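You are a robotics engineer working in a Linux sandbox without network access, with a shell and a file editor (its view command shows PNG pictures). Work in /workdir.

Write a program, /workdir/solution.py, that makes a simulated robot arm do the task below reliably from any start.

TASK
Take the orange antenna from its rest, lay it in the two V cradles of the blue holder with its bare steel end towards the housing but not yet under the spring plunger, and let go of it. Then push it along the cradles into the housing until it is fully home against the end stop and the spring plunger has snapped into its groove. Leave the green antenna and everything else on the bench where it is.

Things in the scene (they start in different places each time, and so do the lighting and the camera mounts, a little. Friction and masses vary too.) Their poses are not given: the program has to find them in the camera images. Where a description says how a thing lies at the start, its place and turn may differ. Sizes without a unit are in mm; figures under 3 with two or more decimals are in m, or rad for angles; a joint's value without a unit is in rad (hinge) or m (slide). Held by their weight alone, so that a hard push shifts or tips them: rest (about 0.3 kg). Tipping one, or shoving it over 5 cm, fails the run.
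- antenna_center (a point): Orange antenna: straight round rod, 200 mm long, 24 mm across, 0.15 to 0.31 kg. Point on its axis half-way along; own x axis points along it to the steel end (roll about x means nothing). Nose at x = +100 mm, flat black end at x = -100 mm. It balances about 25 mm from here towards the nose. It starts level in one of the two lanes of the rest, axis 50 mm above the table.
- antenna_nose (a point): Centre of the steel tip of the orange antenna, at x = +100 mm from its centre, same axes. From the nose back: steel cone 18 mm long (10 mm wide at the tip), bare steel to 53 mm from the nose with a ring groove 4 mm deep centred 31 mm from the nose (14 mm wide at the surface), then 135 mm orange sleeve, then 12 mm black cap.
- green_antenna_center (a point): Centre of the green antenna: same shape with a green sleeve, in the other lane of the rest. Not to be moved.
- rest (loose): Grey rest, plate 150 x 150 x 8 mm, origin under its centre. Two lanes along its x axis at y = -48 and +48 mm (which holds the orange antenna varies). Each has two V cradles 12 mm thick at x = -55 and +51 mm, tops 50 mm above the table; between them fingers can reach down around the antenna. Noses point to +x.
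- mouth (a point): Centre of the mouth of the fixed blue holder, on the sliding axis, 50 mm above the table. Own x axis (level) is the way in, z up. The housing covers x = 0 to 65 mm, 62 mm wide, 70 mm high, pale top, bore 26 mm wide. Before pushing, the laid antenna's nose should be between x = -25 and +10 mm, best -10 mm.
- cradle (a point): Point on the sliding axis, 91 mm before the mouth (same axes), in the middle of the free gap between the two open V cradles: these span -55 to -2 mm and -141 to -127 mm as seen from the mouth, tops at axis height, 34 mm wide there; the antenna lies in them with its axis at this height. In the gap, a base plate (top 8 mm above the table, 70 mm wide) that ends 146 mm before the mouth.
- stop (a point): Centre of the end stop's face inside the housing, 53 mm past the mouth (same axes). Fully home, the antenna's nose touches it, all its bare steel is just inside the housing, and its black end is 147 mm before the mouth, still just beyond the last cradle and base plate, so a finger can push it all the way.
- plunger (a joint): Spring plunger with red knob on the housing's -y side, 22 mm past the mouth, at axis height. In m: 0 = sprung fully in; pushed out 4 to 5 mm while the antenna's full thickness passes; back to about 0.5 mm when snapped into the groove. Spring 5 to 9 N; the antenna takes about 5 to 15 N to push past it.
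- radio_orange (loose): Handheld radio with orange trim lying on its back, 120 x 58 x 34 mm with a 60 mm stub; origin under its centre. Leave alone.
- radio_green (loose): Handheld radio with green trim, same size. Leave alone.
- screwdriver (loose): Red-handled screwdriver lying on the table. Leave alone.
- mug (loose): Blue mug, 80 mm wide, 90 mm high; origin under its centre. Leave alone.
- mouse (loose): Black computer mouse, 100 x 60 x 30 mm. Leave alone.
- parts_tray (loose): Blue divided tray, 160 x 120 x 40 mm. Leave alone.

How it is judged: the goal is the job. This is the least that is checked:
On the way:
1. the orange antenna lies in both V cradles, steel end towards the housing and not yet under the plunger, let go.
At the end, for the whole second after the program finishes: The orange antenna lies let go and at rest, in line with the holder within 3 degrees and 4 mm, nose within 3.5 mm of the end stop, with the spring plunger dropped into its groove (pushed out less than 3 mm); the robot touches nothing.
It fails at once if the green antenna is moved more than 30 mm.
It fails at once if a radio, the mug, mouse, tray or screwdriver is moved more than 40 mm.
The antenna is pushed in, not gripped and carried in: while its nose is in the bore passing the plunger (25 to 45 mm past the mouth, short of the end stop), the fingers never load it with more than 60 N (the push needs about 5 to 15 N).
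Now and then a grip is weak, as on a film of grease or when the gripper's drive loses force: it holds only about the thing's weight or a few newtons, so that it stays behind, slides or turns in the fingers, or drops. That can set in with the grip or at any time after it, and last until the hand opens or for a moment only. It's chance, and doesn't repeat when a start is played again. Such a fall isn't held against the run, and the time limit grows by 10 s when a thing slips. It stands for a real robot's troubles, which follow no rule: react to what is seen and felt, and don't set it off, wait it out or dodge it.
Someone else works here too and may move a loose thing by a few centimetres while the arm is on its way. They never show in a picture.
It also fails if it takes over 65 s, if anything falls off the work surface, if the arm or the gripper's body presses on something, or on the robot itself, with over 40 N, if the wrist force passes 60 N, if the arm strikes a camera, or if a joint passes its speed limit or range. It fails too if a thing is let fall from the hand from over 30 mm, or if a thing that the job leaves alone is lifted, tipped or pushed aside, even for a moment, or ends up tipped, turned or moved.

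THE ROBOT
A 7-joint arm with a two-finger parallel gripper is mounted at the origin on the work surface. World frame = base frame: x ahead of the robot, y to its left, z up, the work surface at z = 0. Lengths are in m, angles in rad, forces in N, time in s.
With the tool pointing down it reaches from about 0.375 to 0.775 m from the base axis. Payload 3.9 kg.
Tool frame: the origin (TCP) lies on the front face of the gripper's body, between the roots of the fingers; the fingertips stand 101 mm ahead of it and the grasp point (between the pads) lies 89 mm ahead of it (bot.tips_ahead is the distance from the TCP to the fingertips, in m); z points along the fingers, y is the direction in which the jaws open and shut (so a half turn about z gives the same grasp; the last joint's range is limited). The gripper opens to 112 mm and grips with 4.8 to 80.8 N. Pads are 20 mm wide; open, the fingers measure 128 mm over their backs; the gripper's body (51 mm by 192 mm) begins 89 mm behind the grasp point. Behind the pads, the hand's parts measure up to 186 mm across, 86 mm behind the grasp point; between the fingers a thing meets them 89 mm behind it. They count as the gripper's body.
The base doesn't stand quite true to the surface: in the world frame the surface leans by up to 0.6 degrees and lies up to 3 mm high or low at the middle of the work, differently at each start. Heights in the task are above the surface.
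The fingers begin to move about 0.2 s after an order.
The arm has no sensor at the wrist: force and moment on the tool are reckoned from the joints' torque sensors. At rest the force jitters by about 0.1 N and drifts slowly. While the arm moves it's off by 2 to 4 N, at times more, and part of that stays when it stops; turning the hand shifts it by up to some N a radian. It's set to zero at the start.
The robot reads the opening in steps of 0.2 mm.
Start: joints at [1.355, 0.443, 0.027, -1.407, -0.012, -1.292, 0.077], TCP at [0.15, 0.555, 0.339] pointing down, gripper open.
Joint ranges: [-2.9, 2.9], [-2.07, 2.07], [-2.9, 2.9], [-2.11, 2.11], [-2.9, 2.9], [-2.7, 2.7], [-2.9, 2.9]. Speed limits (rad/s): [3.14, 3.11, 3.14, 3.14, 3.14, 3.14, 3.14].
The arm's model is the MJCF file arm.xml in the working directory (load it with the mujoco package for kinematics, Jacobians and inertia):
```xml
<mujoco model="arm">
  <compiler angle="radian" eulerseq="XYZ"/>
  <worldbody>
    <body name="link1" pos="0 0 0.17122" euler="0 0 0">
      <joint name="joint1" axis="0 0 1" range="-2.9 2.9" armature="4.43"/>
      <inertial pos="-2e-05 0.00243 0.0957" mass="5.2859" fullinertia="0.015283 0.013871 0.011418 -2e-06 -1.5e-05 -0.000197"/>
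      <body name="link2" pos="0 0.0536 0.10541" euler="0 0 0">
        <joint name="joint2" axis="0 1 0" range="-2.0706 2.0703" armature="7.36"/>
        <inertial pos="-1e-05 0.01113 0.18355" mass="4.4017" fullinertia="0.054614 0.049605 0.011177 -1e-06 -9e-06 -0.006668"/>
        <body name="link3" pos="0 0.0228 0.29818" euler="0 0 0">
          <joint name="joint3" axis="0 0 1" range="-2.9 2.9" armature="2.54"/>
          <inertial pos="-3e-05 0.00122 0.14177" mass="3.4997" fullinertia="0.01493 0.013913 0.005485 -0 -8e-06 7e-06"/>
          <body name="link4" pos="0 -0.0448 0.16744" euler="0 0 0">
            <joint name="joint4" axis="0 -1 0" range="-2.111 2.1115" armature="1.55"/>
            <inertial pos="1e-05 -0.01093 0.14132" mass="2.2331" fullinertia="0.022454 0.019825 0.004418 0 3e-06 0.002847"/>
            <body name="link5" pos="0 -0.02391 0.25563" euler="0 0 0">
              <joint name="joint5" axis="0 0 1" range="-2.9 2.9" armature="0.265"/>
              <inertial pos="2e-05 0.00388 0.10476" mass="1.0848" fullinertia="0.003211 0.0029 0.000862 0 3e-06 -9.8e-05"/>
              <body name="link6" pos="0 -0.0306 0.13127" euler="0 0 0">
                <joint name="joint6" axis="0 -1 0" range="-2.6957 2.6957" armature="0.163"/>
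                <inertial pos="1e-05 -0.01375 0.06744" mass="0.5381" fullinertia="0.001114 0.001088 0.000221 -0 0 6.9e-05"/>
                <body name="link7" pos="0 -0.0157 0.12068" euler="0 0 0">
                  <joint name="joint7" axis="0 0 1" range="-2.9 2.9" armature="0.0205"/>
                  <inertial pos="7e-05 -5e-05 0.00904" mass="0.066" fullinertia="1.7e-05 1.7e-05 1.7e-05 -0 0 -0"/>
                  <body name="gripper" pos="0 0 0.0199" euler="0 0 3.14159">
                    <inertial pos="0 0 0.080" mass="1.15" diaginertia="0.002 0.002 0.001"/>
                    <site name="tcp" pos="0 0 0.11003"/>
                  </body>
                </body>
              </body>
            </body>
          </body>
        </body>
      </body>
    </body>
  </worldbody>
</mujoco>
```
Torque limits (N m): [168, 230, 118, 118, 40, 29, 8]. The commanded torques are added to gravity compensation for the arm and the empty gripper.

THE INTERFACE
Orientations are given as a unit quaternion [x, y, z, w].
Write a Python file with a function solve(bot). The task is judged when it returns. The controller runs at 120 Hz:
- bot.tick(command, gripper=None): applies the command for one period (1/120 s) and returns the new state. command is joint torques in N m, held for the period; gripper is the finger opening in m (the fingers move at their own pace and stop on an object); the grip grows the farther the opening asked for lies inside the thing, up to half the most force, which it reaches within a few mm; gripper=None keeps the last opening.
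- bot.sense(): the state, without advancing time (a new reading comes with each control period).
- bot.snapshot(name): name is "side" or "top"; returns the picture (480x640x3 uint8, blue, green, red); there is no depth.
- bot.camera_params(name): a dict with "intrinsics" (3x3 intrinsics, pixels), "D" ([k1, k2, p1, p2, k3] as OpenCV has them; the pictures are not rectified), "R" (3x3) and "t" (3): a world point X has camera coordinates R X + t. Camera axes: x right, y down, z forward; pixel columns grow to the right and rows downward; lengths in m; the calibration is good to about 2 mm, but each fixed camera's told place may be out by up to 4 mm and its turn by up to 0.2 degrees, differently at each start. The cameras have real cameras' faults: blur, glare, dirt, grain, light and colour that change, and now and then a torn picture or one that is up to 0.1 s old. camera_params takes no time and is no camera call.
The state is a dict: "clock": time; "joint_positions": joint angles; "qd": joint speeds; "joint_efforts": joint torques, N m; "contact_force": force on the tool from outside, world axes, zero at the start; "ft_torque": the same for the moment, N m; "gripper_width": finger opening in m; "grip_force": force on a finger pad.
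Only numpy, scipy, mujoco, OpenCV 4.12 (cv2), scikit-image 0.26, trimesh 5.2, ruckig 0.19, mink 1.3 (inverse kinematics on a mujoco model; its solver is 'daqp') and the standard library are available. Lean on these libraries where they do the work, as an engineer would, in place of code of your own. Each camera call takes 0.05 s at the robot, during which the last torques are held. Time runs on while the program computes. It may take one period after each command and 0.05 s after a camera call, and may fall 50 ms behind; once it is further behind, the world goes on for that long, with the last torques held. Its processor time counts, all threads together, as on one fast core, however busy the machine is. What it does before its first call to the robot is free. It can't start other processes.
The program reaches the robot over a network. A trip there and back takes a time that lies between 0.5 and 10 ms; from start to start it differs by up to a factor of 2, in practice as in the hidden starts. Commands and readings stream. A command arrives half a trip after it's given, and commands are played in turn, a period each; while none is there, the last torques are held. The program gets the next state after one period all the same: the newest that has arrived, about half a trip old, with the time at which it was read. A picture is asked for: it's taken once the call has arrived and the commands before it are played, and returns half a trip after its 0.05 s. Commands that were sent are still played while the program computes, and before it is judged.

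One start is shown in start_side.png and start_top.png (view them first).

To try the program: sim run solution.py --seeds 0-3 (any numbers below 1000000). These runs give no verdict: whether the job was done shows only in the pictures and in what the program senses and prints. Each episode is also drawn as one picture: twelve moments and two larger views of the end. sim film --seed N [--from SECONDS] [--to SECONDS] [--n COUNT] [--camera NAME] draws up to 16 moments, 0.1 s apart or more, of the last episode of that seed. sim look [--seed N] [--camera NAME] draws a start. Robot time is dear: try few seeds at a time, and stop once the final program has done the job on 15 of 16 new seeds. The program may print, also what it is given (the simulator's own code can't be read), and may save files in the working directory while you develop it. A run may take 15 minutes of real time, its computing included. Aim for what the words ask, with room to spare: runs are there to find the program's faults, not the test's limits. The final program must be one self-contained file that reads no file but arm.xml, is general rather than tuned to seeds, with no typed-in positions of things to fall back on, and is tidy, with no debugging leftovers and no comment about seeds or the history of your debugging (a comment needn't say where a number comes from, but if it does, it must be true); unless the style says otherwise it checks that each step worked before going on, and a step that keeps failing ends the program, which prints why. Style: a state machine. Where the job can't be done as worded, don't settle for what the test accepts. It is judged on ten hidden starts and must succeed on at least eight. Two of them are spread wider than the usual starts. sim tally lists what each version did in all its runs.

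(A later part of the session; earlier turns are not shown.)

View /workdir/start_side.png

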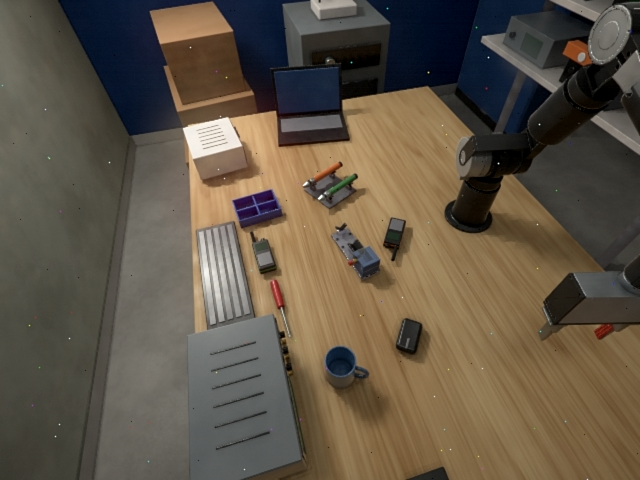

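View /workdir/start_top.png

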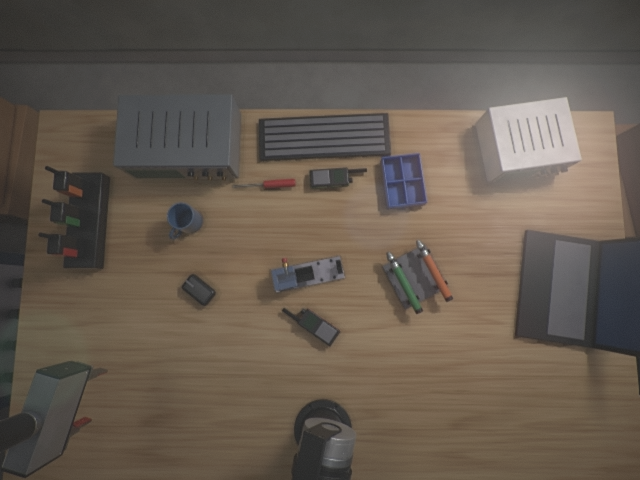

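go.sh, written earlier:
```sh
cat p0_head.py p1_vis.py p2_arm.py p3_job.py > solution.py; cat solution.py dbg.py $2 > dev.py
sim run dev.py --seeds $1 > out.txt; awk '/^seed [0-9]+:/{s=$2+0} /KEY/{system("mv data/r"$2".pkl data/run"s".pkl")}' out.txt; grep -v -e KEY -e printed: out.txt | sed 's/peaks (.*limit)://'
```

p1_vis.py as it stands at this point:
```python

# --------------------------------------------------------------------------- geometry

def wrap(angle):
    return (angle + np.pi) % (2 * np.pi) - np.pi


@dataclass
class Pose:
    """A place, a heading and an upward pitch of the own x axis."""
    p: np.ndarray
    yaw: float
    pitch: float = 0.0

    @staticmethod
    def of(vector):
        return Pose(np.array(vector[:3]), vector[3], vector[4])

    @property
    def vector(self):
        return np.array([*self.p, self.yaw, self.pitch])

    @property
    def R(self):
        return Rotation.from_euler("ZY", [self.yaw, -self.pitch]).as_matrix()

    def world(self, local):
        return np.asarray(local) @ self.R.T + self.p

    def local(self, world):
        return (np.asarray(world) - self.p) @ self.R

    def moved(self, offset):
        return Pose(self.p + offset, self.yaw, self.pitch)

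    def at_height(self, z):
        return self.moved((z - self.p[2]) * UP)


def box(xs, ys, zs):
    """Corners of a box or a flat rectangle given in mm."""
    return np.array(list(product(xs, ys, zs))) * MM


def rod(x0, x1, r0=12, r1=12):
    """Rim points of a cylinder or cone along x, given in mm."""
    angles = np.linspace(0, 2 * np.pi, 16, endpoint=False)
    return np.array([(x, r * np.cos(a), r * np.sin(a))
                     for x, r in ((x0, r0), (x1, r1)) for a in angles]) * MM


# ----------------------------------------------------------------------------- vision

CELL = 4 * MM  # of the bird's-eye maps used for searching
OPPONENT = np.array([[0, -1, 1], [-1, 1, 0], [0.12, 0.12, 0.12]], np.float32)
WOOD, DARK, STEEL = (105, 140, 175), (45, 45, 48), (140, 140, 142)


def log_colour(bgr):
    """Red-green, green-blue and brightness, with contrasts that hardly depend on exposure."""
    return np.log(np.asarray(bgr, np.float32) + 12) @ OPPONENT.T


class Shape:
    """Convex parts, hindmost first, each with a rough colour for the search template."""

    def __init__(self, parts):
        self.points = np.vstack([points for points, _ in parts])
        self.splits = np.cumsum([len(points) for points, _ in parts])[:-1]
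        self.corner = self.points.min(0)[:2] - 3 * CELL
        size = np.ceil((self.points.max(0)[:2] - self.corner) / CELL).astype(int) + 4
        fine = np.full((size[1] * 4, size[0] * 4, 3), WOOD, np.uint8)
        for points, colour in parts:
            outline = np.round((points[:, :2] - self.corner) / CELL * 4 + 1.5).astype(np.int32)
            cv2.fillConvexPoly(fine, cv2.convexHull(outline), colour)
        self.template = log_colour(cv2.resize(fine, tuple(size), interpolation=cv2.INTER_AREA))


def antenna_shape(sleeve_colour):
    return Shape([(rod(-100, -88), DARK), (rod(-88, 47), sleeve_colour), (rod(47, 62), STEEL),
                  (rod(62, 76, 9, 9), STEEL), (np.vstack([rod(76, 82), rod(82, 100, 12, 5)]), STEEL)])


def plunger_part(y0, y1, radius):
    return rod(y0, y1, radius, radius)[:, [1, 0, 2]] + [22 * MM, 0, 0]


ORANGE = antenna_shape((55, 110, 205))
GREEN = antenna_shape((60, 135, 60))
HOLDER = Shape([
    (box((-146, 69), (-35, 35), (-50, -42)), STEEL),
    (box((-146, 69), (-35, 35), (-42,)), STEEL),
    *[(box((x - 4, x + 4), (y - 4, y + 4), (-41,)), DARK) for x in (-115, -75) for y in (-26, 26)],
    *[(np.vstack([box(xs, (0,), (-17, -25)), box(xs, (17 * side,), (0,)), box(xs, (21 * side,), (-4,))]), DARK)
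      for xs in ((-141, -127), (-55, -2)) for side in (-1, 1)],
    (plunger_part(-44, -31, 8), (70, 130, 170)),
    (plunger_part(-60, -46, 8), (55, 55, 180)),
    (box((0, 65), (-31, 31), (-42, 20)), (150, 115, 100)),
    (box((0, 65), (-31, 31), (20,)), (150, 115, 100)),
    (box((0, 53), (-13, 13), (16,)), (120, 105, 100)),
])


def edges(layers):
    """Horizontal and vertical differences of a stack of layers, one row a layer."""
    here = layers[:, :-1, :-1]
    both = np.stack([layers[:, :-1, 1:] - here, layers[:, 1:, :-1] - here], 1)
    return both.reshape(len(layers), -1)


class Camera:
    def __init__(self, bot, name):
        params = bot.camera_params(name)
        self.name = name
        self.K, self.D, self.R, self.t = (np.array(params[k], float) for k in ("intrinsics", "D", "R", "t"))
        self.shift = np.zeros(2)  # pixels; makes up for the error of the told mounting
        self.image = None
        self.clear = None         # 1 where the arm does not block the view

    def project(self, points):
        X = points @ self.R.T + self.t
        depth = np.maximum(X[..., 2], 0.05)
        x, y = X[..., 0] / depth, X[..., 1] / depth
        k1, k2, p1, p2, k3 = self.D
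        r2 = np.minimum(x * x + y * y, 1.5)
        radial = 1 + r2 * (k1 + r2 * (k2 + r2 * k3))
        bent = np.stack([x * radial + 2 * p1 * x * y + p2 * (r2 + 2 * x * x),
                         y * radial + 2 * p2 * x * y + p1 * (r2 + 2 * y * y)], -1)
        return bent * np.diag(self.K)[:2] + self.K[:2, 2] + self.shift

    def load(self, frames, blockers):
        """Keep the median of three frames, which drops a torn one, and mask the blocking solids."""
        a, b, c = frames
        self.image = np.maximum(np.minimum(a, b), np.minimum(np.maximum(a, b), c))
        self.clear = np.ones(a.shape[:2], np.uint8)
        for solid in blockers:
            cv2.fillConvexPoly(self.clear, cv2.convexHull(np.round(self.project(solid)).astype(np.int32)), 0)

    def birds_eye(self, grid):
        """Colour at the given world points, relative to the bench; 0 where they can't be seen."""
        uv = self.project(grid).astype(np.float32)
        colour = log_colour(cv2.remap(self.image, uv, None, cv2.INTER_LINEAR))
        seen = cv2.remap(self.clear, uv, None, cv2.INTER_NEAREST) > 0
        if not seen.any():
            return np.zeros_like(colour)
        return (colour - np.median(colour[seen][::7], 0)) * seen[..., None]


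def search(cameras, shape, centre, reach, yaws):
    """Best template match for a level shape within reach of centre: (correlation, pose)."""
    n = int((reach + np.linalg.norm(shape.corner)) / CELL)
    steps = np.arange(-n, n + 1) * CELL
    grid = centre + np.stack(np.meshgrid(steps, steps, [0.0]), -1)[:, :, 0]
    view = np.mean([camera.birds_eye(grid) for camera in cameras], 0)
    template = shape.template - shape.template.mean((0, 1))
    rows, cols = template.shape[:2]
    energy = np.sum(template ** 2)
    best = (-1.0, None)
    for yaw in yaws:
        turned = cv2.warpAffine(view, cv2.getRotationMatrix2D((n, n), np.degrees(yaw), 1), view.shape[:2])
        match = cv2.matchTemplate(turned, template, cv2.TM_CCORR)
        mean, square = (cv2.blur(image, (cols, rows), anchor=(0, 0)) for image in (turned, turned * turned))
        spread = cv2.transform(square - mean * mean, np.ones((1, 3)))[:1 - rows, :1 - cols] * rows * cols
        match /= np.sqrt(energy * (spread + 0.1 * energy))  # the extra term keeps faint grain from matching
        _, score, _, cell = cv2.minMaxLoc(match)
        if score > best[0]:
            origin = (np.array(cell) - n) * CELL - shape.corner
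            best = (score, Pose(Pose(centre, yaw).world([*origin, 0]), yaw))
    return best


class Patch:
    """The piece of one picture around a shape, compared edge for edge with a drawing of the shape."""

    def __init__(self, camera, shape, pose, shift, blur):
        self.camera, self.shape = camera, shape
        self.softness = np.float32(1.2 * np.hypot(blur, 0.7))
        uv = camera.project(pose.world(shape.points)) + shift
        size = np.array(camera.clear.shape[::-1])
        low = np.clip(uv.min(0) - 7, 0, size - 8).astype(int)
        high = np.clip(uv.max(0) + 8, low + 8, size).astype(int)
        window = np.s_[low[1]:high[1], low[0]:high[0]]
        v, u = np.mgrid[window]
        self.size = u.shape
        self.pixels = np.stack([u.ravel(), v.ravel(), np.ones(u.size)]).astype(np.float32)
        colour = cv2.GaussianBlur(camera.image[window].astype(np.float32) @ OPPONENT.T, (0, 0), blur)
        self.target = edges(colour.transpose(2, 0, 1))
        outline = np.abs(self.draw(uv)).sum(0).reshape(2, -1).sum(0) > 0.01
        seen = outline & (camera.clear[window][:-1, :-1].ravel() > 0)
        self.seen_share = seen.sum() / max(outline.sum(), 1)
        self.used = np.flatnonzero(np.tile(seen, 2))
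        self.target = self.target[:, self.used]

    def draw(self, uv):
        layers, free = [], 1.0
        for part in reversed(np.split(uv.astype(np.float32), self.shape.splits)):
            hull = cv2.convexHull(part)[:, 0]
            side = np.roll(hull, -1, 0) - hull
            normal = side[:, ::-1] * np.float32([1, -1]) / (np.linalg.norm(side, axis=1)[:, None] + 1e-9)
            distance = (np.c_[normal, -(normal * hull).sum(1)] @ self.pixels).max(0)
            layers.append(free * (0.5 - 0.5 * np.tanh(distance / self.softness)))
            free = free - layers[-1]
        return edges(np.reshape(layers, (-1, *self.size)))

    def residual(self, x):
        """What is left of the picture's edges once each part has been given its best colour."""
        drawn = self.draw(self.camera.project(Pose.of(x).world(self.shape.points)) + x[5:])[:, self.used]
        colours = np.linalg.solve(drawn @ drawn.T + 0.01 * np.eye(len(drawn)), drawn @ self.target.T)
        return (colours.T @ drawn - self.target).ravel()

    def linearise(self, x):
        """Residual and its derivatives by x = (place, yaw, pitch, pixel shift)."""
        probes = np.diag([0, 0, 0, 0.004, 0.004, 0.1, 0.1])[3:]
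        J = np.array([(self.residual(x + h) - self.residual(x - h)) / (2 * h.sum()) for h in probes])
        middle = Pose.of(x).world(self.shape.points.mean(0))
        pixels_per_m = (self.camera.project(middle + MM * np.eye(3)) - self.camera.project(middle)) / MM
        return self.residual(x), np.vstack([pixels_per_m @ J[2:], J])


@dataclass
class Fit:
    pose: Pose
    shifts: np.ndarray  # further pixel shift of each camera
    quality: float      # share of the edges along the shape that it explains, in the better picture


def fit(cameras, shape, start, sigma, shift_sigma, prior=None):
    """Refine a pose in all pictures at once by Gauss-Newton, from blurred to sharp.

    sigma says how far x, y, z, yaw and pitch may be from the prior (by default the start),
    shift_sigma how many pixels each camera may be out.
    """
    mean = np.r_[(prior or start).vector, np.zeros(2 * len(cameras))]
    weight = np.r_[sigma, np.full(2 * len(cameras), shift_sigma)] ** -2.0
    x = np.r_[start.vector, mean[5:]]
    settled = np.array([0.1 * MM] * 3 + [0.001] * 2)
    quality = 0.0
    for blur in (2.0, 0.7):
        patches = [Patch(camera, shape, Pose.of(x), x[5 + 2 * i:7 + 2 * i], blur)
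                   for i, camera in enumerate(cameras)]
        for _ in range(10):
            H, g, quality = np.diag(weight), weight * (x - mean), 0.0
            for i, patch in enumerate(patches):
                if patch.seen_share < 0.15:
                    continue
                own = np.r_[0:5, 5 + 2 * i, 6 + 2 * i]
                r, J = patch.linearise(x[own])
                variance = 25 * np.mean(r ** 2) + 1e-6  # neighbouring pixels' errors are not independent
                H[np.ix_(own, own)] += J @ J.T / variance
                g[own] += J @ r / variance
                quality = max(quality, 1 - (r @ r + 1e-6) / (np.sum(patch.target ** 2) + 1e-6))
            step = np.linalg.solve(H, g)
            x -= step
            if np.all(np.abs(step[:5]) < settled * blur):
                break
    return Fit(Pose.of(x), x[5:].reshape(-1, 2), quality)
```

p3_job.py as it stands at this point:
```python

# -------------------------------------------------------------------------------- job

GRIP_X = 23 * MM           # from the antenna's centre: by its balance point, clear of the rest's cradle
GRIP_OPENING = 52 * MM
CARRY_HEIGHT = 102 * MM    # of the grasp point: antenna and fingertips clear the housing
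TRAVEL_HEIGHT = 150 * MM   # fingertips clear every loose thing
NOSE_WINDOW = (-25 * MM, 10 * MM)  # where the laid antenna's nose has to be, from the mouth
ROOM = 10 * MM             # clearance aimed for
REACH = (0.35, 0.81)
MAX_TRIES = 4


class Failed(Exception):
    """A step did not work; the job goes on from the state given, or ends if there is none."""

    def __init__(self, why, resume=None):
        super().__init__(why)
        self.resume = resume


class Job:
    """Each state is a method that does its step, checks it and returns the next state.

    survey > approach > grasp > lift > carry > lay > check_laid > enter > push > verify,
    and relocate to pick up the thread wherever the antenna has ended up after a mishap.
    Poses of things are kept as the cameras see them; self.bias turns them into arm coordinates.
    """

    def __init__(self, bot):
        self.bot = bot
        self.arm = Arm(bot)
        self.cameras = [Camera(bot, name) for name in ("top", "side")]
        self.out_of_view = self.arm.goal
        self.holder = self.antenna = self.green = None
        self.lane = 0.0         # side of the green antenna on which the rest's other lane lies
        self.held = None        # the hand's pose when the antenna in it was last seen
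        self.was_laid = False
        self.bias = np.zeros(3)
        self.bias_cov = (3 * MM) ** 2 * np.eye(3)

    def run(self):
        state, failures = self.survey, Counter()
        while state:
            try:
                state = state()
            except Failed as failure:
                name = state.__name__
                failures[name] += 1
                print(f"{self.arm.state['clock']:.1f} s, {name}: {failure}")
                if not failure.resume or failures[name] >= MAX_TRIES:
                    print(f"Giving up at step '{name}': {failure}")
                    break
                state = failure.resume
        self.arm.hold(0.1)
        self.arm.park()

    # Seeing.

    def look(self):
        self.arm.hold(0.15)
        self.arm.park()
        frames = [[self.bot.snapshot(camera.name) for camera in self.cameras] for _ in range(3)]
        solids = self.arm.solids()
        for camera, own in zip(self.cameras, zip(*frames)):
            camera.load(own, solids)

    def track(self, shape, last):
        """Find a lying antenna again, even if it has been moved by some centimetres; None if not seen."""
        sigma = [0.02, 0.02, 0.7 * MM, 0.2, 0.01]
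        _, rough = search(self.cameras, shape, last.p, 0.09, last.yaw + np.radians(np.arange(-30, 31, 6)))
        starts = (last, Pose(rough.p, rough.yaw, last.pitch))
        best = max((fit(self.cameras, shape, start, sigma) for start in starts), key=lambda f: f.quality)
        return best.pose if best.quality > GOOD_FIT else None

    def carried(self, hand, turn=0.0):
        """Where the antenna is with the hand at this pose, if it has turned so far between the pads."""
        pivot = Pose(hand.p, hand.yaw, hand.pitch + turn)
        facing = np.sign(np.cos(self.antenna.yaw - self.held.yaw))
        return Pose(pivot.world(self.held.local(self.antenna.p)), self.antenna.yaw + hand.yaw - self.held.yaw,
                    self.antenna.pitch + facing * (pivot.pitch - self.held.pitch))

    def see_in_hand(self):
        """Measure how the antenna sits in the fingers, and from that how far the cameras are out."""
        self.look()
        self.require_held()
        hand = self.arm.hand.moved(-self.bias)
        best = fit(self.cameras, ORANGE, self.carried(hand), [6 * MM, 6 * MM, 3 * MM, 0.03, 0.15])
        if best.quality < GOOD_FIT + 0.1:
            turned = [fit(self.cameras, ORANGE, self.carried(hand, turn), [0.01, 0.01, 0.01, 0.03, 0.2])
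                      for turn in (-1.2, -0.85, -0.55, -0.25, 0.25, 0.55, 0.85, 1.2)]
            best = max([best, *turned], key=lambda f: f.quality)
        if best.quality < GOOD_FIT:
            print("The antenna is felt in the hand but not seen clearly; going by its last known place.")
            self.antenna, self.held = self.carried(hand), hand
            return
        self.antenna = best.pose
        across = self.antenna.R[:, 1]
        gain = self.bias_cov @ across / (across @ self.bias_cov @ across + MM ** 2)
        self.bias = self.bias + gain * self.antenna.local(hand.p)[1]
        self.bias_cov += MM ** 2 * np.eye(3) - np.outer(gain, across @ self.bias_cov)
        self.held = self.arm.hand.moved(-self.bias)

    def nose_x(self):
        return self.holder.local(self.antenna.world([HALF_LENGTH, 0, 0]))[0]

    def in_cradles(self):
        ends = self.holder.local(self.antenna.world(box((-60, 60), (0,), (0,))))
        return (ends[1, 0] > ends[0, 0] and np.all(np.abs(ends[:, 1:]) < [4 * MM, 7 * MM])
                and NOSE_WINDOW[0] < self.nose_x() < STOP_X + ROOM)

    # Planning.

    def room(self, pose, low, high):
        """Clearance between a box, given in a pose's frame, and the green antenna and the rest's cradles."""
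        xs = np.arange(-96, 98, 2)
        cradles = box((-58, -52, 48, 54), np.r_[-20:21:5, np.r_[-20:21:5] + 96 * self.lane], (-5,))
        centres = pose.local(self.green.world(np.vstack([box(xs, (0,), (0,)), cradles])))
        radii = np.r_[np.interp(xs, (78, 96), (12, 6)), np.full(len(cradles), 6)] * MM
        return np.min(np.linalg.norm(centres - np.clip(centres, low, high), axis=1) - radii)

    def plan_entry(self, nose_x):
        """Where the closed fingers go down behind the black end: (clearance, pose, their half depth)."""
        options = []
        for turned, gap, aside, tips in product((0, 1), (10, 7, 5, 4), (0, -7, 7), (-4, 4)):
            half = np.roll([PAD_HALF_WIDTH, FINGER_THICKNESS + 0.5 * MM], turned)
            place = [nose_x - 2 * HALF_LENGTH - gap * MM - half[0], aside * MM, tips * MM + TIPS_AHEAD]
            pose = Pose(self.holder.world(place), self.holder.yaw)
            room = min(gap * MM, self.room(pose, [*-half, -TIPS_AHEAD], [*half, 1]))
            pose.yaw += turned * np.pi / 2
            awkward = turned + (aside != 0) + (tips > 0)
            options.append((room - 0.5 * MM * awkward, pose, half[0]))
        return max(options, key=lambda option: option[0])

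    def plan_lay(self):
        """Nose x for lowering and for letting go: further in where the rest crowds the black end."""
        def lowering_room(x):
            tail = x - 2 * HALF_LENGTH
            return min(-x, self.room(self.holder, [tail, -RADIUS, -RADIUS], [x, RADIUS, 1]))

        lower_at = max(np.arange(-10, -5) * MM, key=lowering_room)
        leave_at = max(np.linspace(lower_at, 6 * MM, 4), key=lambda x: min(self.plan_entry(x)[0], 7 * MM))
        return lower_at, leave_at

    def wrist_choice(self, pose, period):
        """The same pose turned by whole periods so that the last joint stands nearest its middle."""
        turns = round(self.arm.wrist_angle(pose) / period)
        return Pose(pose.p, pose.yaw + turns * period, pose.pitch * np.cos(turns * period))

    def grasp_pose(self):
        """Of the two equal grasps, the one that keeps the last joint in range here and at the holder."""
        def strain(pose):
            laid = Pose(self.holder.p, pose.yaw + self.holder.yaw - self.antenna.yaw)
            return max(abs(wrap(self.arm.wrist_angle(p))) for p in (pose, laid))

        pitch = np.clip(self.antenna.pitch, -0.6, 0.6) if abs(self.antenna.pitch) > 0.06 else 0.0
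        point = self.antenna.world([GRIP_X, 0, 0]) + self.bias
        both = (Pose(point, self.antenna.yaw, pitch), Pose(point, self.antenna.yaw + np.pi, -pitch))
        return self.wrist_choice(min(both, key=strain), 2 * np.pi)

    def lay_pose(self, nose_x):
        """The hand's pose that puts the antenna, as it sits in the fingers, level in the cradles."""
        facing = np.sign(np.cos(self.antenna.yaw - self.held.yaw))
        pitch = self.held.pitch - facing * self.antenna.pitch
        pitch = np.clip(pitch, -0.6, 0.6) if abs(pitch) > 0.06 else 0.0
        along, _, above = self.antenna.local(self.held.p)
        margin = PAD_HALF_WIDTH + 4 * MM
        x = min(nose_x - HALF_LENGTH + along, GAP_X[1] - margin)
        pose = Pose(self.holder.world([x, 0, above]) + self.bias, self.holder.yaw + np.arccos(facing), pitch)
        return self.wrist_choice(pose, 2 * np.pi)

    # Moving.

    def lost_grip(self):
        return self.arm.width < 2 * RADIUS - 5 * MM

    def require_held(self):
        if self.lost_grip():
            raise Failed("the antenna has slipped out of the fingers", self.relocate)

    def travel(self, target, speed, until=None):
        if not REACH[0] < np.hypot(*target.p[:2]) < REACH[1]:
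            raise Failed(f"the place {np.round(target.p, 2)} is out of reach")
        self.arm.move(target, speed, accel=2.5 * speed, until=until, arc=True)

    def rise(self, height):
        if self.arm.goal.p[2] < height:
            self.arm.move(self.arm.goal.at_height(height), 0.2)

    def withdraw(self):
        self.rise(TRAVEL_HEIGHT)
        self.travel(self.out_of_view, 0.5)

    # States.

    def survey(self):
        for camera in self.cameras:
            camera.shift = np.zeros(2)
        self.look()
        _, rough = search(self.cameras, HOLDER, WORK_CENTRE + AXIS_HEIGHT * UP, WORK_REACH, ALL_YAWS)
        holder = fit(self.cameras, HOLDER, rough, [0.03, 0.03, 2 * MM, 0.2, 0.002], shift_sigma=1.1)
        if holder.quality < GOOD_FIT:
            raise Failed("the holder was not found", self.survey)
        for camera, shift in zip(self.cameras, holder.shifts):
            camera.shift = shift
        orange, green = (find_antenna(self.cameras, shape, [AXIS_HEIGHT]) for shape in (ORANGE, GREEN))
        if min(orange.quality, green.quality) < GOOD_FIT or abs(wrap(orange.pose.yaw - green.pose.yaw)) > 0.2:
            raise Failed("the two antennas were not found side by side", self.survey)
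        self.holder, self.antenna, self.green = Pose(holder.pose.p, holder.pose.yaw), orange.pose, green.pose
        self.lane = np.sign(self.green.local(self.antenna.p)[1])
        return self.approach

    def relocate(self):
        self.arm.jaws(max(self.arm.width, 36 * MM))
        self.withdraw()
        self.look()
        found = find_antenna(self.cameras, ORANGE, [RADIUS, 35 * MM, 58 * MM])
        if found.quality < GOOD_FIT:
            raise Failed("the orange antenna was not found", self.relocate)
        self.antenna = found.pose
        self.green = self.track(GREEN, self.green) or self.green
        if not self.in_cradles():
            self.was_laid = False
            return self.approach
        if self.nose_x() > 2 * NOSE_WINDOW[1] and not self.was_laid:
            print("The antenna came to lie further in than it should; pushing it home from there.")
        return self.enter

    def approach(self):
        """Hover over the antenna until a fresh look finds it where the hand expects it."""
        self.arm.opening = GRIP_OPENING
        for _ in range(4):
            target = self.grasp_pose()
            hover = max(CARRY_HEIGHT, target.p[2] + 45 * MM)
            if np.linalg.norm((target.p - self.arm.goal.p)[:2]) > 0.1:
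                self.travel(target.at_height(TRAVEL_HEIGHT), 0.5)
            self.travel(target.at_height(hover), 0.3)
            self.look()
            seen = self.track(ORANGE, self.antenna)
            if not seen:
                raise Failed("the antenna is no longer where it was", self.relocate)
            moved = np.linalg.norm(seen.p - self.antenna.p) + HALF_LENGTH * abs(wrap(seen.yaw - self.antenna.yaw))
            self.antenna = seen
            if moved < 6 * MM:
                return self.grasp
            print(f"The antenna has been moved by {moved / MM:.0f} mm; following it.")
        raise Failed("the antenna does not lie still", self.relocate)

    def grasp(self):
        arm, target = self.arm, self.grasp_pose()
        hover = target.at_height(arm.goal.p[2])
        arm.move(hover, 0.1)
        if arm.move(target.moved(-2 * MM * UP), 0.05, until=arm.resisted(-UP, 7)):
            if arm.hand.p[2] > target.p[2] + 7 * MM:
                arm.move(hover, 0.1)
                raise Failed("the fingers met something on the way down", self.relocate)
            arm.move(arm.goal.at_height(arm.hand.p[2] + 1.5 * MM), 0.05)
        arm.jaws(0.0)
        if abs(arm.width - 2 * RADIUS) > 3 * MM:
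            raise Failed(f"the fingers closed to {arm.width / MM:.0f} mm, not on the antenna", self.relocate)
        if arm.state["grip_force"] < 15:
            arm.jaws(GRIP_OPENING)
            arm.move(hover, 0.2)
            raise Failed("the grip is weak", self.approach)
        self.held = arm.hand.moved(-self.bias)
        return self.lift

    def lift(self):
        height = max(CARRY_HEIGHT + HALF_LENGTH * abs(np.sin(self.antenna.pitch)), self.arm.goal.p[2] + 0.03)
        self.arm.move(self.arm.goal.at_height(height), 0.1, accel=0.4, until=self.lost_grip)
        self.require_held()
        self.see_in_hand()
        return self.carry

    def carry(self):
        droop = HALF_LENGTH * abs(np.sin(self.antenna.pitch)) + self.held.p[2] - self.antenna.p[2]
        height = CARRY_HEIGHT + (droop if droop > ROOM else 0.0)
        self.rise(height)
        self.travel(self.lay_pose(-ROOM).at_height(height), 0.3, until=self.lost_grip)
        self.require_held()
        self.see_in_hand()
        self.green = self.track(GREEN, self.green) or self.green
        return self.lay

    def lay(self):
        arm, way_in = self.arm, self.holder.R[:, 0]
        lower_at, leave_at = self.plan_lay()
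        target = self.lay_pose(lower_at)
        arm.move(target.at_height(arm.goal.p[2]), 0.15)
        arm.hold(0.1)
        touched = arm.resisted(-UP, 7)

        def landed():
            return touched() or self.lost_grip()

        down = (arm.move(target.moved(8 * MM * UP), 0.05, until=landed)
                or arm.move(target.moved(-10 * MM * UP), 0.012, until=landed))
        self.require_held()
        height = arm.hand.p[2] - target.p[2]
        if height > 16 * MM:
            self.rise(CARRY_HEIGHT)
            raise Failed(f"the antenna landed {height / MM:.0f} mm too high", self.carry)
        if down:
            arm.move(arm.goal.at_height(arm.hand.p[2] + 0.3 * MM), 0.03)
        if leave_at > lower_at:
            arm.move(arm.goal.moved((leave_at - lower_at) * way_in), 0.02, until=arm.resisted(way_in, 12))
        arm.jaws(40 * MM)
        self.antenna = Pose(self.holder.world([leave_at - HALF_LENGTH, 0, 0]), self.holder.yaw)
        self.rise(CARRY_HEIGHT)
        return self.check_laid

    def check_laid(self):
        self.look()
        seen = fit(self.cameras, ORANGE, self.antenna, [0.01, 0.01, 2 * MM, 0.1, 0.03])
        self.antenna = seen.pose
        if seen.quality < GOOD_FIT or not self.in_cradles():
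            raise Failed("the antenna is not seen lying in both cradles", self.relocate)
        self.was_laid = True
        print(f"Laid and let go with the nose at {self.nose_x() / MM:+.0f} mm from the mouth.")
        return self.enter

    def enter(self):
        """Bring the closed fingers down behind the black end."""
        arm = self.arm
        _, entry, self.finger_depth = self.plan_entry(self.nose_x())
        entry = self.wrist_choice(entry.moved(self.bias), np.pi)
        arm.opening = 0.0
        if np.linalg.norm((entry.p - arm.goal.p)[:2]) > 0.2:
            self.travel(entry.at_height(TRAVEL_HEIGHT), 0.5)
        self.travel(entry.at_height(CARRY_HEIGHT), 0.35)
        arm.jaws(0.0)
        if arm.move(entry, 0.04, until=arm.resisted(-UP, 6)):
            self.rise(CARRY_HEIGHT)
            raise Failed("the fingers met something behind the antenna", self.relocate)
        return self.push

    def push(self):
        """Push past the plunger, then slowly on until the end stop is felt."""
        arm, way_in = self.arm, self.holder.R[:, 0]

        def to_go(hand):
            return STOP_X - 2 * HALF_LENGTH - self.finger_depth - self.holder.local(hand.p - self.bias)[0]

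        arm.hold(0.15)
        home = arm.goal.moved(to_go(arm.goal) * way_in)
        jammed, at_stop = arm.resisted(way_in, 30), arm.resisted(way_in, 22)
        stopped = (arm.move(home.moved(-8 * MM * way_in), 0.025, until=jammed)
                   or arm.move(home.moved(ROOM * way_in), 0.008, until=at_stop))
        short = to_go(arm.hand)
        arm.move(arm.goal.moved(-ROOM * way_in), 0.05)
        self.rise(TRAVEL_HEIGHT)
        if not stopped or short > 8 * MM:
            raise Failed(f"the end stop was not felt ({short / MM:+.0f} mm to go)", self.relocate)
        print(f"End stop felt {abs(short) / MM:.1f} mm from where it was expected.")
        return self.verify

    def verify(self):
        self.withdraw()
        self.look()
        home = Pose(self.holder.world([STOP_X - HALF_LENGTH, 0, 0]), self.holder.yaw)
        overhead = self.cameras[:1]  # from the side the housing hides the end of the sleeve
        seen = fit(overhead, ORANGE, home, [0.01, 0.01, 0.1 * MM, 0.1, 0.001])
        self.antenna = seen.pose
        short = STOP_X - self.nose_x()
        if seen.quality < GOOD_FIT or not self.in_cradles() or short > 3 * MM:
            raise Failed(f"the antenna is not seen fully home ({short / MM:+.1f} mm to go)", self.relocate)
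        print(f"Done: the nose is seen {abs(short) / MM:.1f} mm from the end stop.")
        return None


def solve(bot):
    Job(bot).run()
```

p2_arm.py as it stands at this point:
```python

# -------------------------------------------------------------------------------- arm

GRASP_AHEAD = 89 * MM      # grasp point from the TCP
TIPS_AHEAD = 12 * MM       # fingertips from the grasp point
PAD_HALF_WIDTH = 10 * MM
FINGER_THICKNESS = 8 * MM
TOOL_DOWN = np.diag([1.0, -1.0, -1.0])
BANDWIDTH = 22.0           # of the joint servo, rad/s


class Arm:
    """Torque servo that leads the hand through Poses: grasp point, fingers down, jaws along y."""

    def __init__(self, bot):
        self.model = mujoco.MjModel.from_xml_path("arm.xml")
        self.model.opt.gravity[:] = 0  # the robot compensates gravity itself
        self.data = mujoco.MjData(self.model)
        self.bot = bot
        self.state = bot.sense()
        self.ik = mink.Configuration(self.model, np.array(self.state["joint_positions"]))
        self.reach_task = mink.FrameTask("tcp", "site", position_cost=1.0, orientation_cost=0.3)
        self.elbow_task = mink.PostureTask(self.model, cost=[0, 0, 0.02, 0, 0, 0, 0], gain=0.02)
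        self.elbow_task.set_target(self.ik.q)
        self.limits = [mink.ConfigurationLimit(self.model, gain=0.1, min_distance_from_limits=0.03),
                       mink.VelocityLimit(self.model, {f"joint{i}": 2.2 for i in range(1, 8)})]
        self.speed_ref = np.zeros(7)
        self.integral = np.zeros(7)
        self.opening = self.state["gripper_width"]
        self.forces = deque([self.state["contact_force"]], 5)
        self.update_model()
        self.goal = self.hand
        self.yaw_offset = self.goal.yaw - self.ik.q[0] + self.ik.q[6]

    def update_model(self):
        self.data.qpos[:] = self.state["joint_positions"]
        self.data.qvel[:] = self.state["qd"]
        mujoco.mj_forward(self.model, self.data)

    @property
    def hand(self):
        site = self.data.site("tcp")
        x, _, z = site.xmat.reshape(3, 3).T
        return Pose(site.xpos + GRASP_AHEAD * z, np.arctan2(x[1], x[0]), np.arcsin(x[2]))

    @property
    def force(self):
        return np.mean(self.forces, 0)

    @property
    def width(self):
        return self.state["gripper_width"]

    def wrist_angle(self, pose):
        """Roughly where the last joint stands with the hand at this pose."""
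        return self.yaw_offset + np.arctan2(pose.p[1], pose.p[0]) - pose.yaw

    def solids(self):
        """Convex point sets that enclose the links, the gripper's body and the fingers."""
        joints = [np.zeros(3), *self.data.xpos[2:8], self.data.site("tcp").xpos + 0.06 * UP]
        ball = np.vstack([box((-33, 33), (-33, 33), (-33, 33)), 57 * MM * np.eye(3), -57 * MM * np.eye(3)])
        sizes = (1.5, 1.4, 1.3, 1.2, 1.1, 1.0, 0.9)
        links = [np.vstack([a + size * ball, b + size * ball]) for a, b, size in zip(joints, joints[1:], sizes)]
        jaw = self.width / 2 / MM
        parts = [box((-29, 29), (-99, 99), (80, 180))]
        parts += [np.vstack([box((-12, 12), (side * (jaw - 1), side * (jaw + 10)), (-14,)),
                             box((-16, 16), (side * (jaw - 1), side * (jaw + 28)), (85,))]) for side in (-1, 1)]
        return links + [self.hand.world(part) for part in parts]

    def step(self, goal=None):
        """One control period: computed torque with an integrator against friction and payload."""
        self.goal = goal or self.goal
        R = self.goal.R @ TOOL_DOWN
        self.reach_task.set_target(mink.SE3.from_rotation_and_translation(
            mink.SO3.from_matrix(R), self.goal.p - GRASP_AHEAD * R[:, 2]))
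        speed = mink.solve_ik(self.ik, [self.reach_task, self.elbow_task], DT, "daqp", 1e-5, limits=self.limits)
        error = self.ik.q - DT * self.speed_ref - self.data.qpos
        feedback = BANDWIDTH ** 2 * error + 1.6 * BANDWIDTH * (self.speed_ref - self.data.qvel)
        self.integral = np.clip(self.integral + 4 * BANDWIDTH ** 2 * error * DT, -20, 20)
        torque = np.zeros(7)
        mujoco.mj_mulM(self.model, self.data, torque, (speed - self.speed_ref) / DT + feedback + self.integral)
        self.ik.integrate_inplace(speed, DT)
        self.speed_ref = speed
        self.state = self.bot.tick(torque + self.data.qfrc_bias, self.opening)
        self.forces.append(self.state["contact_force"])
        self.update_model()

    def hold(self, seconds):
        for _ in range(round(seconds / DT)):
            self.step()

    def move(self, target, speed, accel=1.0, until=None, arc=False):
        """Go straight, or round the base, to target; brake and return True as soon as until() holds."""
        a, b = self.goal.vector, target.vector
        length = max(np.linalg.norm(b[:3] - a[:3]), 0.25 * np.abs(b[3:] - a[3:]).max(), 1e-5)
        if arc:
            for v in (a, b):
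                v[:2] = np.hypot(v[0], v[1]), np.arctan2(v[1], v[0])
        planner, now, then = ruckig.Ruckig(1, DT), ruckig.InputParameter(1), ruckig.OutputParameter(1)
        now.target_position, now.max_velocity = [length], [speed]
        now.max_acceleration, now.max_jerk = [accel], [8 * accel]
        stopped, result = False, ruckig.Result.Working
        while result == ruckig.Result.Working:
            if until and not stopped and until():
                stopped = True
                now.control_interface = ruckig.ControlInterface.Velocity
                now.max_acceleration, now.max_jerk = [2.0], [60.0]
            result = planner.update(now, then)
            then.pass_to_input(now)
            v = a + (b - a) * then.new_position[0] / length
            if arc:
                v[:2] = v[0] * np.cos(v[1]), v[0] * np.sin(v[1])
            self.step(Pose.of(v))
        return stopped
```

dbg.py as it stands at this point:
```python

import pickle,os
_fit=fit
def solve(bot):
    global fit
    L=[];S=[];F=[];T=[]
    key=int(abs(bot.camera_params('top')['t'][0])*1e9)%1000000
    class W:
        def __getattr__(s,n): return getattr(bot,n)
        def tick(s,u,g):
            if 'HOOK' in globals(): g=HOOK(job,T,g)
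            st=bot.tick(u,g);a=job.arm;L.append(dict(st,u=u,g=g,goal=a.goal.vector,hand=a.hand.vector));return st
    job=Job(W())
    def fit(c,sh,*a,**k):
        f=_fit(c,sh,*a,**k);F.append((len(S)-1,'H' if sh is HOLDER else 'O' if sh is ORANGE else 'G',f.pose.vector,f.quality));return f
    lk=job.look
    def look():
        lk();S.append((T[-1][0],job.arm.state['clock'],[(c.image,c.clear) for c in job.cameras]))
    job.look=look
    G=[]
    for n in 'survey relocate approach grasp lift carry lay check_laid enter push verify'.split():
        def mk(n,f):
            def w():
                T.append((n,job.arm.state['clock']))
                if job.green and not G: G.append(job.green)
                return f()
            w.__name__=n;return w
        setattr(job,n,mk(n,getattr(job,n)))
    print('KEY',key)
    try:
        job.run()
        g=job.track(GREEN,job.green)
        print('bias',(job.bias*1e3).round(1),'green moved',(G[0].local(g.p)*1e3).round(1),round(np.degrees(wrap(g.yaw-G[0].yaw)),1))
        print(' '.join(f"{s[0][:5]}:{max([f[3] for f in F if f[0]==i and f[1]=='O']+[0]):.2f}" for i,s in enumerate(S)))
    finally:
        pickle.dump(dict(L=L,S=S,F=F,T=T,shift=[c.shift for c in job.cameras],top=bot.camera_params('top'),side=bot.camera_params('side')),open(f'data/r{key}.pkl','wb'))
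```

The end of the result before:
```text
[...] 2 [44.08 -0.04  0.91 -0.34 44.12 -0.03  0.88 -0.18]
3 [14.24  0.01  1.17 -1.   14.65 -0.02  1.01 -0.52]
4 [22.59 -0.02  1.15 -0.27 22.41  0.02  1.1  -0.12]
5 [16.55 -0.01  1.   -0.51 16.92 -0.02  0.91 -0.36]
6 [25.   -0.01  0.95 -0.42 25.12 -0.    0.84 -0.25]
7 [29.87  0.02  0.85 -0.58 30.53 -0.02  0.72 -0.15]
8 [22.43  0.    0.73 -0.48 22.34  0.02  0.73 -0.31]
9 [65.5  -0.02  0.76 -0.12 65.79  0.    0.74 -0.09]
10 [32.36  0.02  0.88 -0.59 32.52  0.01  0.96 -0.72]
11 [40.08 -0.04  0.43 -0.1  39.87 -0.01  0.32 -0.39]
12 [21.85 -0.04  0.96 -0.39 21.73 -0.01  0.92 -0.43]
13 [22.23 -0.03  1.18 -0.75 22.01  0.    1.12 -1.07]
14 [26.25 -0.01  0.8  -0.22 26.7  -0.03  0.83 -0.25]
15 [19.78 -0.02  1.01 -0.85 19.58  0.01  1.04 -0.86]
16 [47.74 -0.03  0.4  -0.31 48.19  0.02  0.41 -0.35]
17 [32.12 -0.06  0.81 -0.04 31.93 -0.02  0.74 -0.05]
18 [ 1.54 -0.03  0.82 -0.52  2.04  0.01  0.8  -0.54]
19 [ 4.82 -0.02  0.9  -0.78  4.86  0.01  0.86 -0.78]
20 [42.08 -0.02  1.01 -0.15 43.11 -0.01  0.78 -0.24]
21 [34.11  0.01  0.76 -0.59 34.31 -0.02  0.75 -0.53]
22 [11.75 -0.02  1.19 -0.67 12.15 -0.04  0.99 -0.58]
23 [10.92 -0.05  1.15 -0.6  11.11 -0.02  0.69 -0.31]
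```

```bash
cd /workdir; cat > ed.py <<'E'
class F:
    def __init__(s,p): s.p=p;s.s=open(p).read()
    def r(s,a,b): assert s.s.count(a)==1,(s.s.count(a),a);s.s=s.s.replace(a,b);return s
    def between(s,a,b,new): i=s.s.index(a);j=s.s.index(b,i) if b else len(s.s);s.s=s.s[:i]+new+s.s[j:];return s
    def w(s): open(s.p,'w').write(s.s)
E
python - <<'E'
from ed import F
f=F('p1_vis.py')
f.r('''    def linearise(''','''    def redness(self, pose, part):
        """Matched filter: how strongly one part, drawn at this pose, stands out red from its surroundings."""
        drawn = self.draw(self.camera.project(pose.world(self.shape.points)))[-1 - part, self.used]
        return drawn @ self.target[0] / np.sqrt(drawn @ drawn + 0.1)

    def linearise(''')
f.r("sigma says how far x, y, z, yaw and pitch may be from the start,","sigma says how far x, y, z (along the start's own axes), yaw and pitch may be from the start,")
f.r("weight = np.r_[sigma, np.full(2 * len(cameras), shift_sigma)] ** -2.0","weight = np.diag(np.r_[sigma, np.full(2 * len(cameras), shift_sigma)] ** -2.0)\n    weight[:3, :3] = start.R @ weight[:3, :3] @ start.R.T")
f.r("np.diag(weight), weight * (x - mean)","weight.copy(), weight @ (x - mean)")
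f.r("        self.shift = np.zeros(2)","        self.place = -self.R.T @ self.t\n        self.shift = np.zeros(2)")
f.between("        fits += [fit(",None,'''        both = [fit(cameras, shape, start, [0.03, 0.03, 0.02, 0.2, 0.3]) for start in (rough, end_for_end)]
        fits.append(max(both, key=lambda f: f.quality + 0.4 * end_contrast(cameras, f.pose)))
    return max(fits, key=lambda f: f.quality + 0.1 * end_contrast(cameras, f.pose))


def sleeve_evidence(cameras, pose):
    """How well the pictures bear out an orange sleeve at this pose."""
    return sum(Patch(camera, ORANGE, pose, 0.0, 1.5).redness(pose, part=1) for camera in cameras)

''')
f.w()
f=F('p3_job.py')
f.r("GRIP_X = 23 * MM           # from the antenna's centre: by its balance point, clear of the rest's cradle\nGRIP_OPENING = 52 * MM",
"GRIP_X = 23 * MM           # from the antenna's centre: by its balance point, clear of the rest's cradle\nMAX_TILT = 0.6             # of the hand")
f.r("lift > carry","lift > inspect > carry")
f.r("        self.was_laid = False\n        self.bias =","        self.grip_x = GRIP_X\n        self.blocked_grips = []\n        self.finger_depth = PAD_HALF_WIDTH  # from the grasp point to the face that pushes\n        self.landed_high = False\n        self.bias =")
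f.between("    def see_in_hand","    def nose_x",'''    def learn_bias(self, across, surprise):
        """Kalman update of the cameras' offset from the arm, which a grip reveals across the jaws."""
        gain = self.bias_cov @ across / (across @ self.bias_cov @ across + MM ** 2)
        self.bias = self.bias + gain * surprise
        self.bias_cov += MM ** 2 * np.eye(3) - np.outer(gain, across @ self.bias_cov)

    @property
    def hand(self):
        return self.arm.hand.moved(-self.bias)

''')
f.r('''    def plan_entry(''','''    def plan_grip(self):
        """Where along the antenna to grip and how wide to open, so that the fingers have room."""
        holder_tops = self.holder.world(np.vstack([
            box(np.r_[-141:-126:7, -55:0:6], np.r_[-21:22:6], (0,)),
            box(np.r_[0:66:5], np.r_[-31:32:6.2], (20,)), box((15, 29), np.r_[-60:-30:6], (8,))]))

        def merit(option):
            x, opening = option
            pose = Pose(self.antenna.world([x, 0, 0]), self.antenna.yaw)
            half = np.array([PAD_HALF_WIDTH, FINGER_THICKNESS / 2, 0.05])
            room = 5 * MM
            for side in (-1, 1):
                finger = Pose(pose.world([0, side * (opening / 2 + half[1]), half[2] - TIPS_AHEAD]), pose.yaw)
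                to_holder = np.linalg.norm(np.maximum(np.abs(finger.local(holder_tops)) - half, 0), axis=1).min()
                room = min(room, to_holder, self.room(finger, -half, half))
            return room + 0.05 * opening - 0.12 * abs(x - GRIP_X) - ROOM * self.blocked_grips.count(x)

        return max(product(GRIP_X + np.arange(-40, 21, 10) * MM, (50 * MM, 38 * MM)), key=merit)

    def plan_entry(''')
f.between("    def wrist_choice","    def grasp_pose",'''    def wrist_choice(self, pose, period):
        """The same pose turned by whole periods: the shortest turn that keeps the last joint in range."""
        angle, now = self.arm.wrist_angle(pose), self.arm.wrist_angle(self.arm.goal)
        turns = min(range(-6, 7), key=lambda n: (max(abs(angle - n * period), 2.6), abs(angle - n * period - now)))
        return Pose(pose.p, pose.yaw + turns * period, pose.pitch * np.cos(turns * period))

''')
f.r("np.clip(self.antenna.pitch, -0.6, 0.6)","np.clip(self.antenna.pitch, -MAX_TILT, MAX_TILT)").r("world([GRIP_X, 0, 0])","world([self.grip_x, 0, 0])")
f.r("np.clip(pitch, -0.6, 0.6)","np.clip(pitch, -MAX_TILT, MAX_TILT)")
f.r('''        margin = PAD_HALF_WIDTH + 4 * MM
        x = min(nose_x - HALF_LENGTH + along, GAP_X[1] - margin)
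        pose = Pose(self.holder.world([x, 0, above]) + self.bias, self.holder.yaw + np.arccos(facing), pitch)
        return self.wrist_choice(pose, 2 * np.pi)''','''        point = self.holder.world([nose_x - HALF_LENGTH + along, 0, above]) + self.bias
        return self.wrist_choice(Pose(point, self.holder.yaw + np.arccos(facing), pitch), 2 * np.pi)''')
f.r('''    def require_held''','''    def weak_grip(self):
        return self.arm.state["grip_force"] < 15

    def require_held''')
f.r('''    # States.
''','''    def close_centred(self):
        """Close slowly and let the hand yield to the first finger that touches, so nothing is shoved aside."""
        arm, across = self.arm, self.arm.goal.R[:, 1]
        arm.opening = min(arm.opening, 40 * MM)
        arm.hold(0.1)
        arm.park(0.1)
        before, side = arm.force, 0.0
        while abs(side) < 0.7 and arm.width > 2 * RADIUS + MM and arm.opening > RADIUS:
            arm.opening -= 0.018 * DT
            arm.park()
            side = (arm.force - before) @ across
        offset = np.sign(side) * np.clip(arm.width / 2 - RADIUS, 0, 12 * MM)
        arm.opening = arm.width
        arm.move(arm.goal.moved(offset * across), 0.06)
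        arm.jaws(0.0)

    # States.
''')
f.between("        if not self.in_cradles():\n            self.was_laid","    def approach",'''        return self.enter if self.in_cradles() else self.approach

''')
f.r("        self.arm.opening = GRIP_OPENING\n","        self.grip_x, self.arm.opening = self.plan_grip()\n")
f.r('''            self.antenna = seen
''','''            self.antenna = seen
''')
f.r('''following it.")
''','''following it.")
            self.green = self.track(GREEN, self.green) or self.green
''')
f.between("    def grasp(self)","    def check_laid",'''    def grasp(self):
        arm, target = self.arm, self.grasp_pose()
        hover = target.at_height(arm.goal.p[2])
        arm.move(hover, 0.1)
        if arm.move(target.moved(-2 * MM * UP), 0.05, until=arm.resisted(-UP, 7)):
            if arm.hand.p[2] > target.p[2] + 8 * MM:
                self.blocked_grips.append(self.grip_x)
                arm.move(hover, 0.1)
                raise Failed("the fingers met something on the way down", self.relocate)
            arm.move(arm.goal.at_height(arm.hand.p[2] + 2 * MM), 0.05)
        self.close_centred()
        if abs(arm.width - 2 * RADIUS) > 3 * MM:
            raise Failed(f"the fingers closed to {arm.width / MM:.0f} mm, not on the antenna", self.relocate)
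        across, surprise = self.antenna.R[:, 1], self.antenna.local(self.hand.p)[1]
        if abs(surprise) < 8 * MM:
            self.learn_bias(across, surprise)
        self.held = self.hand
        self.antenna = self.antenna.moved(self.antenna.local(self.held.p)[1] * across)
        return self.lift

    def lift(self):
        arm, start = self.arm, self.arm.goal
        height = max(CARRY_HEIGHT + HALF_LENGTH * abs(np.sin(self.antenna.pitch)), start.p[2] + 0.03)
        if arm.move(start.at_height(height), 0.1, accel=0.4, until=self.weak_grip):
            self.require_held()
            arm.move(start, 0.06, until=lambda felt=arm.resisted(-UP, 7): felt() or self.lost_grip())
            raise Failed("the grip is weak", self.relocate)
        self.require_held()
        return self.inspect

    def inspect(self):
        """Show the antenna's flank to the side camera and measure any slide or turn in the fingers."""
        arm, side = self.arm, self.cameras[1:]
        sight = side[0].place - arm.goal.p
        off_square = wrap(2 * (arm.goal.yaw - np.arctan2(sight[1], sight[0])) + np.pi) / 2
        turn = np.clip(off_square, -0.35, 0.35) - off_square
        shown = self.wrist_choice(Pose(arm.goal.p, arm.goal.yaw + turn, arm.goal.pitch), np.pi)
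        arm.move(Pose(shown.p, shown.yaw, arm.goal.pitch), 0.3, until=self.lost_grip)
        self.look()
        self.require_held()
        hand = self.hand
        expected = self.carried(hand)
        turned = max((self.carried(hand, angle) for angle in np.arange(-1.5, 1.51, 0.1)),
                     key=lambda pose: sleeve_evidence(side, pose))
        if sleeve_evidence(side, turned) > 1.3 * sleeve_evidence(side, expected):
            expected = turned
        seen = fit(side, ORANGE, expected, [0.02, MM, 6 * MM, 0.005, 0.2])
        self.held = hand
        if seen.quality < GOOD_FIT:
            print("The antenna is felt in the hand but not seen sharply; it will be laid by feel.")
        self.antenna = seen.pose if seen.quality >= GOOD_FIT else expected
        return self.carry

    def carry(self):
        """Bring the antenna over the cradles and line up its black end, which shows from above."""
        droop = HALF_LENGTH * abs(np.sin(self.antenna.pitch)) + self.held.p[2] - self.antenna.p[2]
        height = CARRY_HEIGHT + (droop if droop > ROOM else 0.0)
        self.rise(height)
        self.travel(self.lay_pose(-ROOM).at_height(height), 0.35, until=self.lost_grip)
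        self.require_held()
        self.look()
        self.require_held()
        self.antenna, self.held = self.carried(self.hand), self.hand
        seen = fit(self.cameras, ORANGE, self.antenna, [0.01, 4 * MM, 2 * MM, 0.005, 0.01])
        if seen.quality > PARTLY_HIDDEN_FIT and np.linalg.norm(seen.pose.p - self.antenna.p) < 9 * MM:
            self.antenna = seen.pose
            self.learn_bias(self.antenna.R[:, 1], self.antenna.local(self.held.p)[1])
            self.held = self.hand
        elif not self.failures["carry"]:
            raise Failed("the antenna is not seen where it should sit in the fingers", self.inspect)
        self.green = self.track(GREEN, self.green) or self.green
        return self.lay

    def lay(self):
        arm, way_in = self.arm, self.holder.R[:, 0]
        lower_at, leave_at = self.plan_lay()
        target = self.lay_pose(lower_at)
        hover = target.at_height(arm.goal.p[2])
        arm.move(hover, 0.15)
        self.require_held()
        if self.failures["lay"] or abs(target.pitch) >= MAX_TILT:
            arm.opening = arm.width - MM  # a light grip lets the cradles turn a tilted antenna level
        arm.hold(0.1)
        touched = arm.resisted(-UP, 7)

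        def landed():
            return touched() or self.lost_grip()

        down = (arm.move(target.moved(7 * MM * UP), 0.05, until=landed)
                or arm.move(target.moved(-12 * MM * UP), 0.012, until=landed))
        self.require_held()
        pads_x = self.holder.local(self.hand.p)[0]
        in_gap = GAP_X[0] + 1.5 * PAD_HALF_WIDTH < pads_x < GAP_X[1] - 1.5 * PAD_HALF_WIDTH
        height = arm.hand.p[2] - target.p[2]
        if not down or height > ROOM + (0.0 if in_gap else TIPS_AHEAD):
            arm.opening = 0.0
            arm.move(hover.moved(0.03 * UP), 0.1)
            raise Failed(f"the cradles were not felt where they should be ({height / MM:+.0f} mm)", self.inspect)
        arm.move(arm.goal.at_height(arm.hand.p[2] + 0.3 * MM), 0.03)
        if leave_at > lower_at:
            arm.move(arm.goal.moved((leave_at - lower_at) * way_in), 0.02, until=arm.resisted(way_in, 12))
        arm.jaws(40 * MM)
        self.antenna = Pose(self.holder.world([leave_at - HALF_LENGTH, 0, 0]), self.holder.yaw)
        self.rise(CARRY_HEIGHT)
        return self.check_laid

''')
f.r("        self.landed_high = False\n","        self.failures = Counter()\n")
f.r("state, failures = self.survey, Counter()","state = self.survey").r("                failures[name] += 1","                self.failures[name] += 1").r("or failures[name]","or self.failures[name]")
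f.r("        self.was_laid = True\n","").r("if seen.quality < GOOD_FIT or not self.in_cradles():\n","if seen.quality < PARTLY_HIDDEN_FIT or not self.in_cradles():\n")
f.w()
F('p1_vis.py').r("GOOD_FIT = 0.42\n","GOOD_FIT, PARTLY_HIDDEN_FIT = 0.42, 0.35  # least quality of a fit that is believed\n").w()
f=F('p2_arm.py')
f.between("    def park","    def jaws",'''    def park(self, seconds=DT):
        """Take the torques off: joint friction holds the arm still, and the force reading is quiet."""
        self.integral[:] = 0
        for _ in range(round(seconds / DT)):
            self.send(np.zeros(7))

''')
f.between("        self.state = self.bot.tick(torque +","    def hold",'''        self.send(torque + self.data.qfrc_bias)

    def send(self, torque):
        self.state = self.bot.tick(torque, self.opening)
        self.forces.append(self.state["contact_force"])
        self.update_model()

''')
f.w()
F('p3_job.py').r("        solids = self.arm.solids()\n","        self.arm.park()\n        solids = self.arm.solids()\n").w()
F('dbg.py').r("grasp lift carry","grasp lift inspect carry").r("                return f()\n","""                r=f()
                if n in('inspect','carry'): print('  ',n,(job.antenna.local(job.held.p)*1e3).round(1),'pitch',round(np.degrees(job.antenna.pitch),1))
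                if n=='verify': print('   nose',round(job.nose_x()*1e3,1),'felt',round(max(job.holder.local(l['hand'][:3]-job.bias)[0] for l in L if l['clock']>T[-2][1] and l['hand'][2]<.08)*1e3+job.finger_depth*1e3+200,1),'depth',job.finger_depth)
                return r
""").w()
E
bash go.sh 0,1,6,8 || true
```

```text
seed 0: ran (30.12 s, 3.55 s of it while the program computed)
   {'wrist_N': 21.29, 'joint_speed': 0.33}
       inspect [25.  -0.1 -1.3] pitch 0.6
       carry [25.4  0.2 -0.9] pitch 0.8
    Laid and let go with the nose at -10 mm from the mouth.
    End stop felt 0.1 mm from where it was expected.
    Done: the nose is seen 4.2 mm from the end stop.
       nose 57.2 felt 53.2 depth 0.01
    bias [-1.  -1.3  0. ] green moved [-0.1  0.5  0.1] 0.2
    surve:0.67 appro:0.62 inspe:0.63 carry:0.46 check:0.53 verif:0.61
seed 1: ran (32.31 s, 3.9 s of it while the program computed)
   {'wrist_N': 21.88, 'joint_speed': 0.41}
    The antenna is felt in the hand but not seen sharply; it will be laid by feel.
       inspect [23.7  0.  -2. ] pitch 11.5
       carry [26.4  0.1  0.3] pitch -0.2
    Laid and let go with the nose at -11 mm from the mouth.
    End stop felt 2.6 mm from where it was expected.
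    Done: the nose is seen 2.7 mm from the end stop.
       nose 55.7 felt 55.6 depth 0.01
    bias [ 2.5 -5.   0. ] green moved [0.2 0.3 0. ] 0.2
    surve:0.71 appro:0.54 inspe:0.38 carry:0.53 check:0.56 verif:0.75
seed 6: ran (31.68 s, 3.56 s of it while the program computed)
   {'wrist_N': 20.27, 'joint_speed': 0.36}
       inspect [24.3 -0.1  0.9] pitch 5.3
       carry [24.  -0.1  3.8] pitch -0.2
    Laid and let go with the nose at +4 mm from the mouth.
    End stop felt 1.3 mm from where it was expected.
    Done: the nose is seen 0.7 mm from the end stop.
       nose 53.7 felt 54.3 depth 0.0085
    bias [ 1.9 -2.2 -0. ] green moved [-0.7  0.5  0. ] 0.2
    surve:0.59 appro:0.48 inspe:0.69 carry:0.48 check:0.58 verif:0.68
seed 8: ran (31.09 s, 3.5 s of it while the program computed)
   {'wrist_N': 22.44, 'joint_speed': 0.39}
    The antenna is felt in the hand but not seen sharply; it will be laid by feel.
       inspect [22.6 -0.  -2.2] pitch 0.8
       carry [21.5 -0.4 -0.2] pitch 1.0
    Laid and let go with the nose at -10 mm from the mouth.
    End stop felt 1.5 mm from where it was expected.
    Done: the nose is seen 0.1 mm from the end stop.
       nose 53.1 felt 54.5 depth 0.0085
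    bias [2.7 2.4 0. ] green moved [ 0.2 -0.5  0. ] 0.2
    surve:0.64 appro:0.51 inspe:0.39 carry:0.47 check:0.53 verif:0.65
seed 0 drawn, picture: /workdir/pics/film_33_0.png
seed 1 drawn, picture: /workdir/pics/film_33_1.png
seed 6 drawn, picture: /workdir/pics/film_33_6.png
seed 8 drawn, picture: /workdir/pics/film_33_8.png
4 run
```

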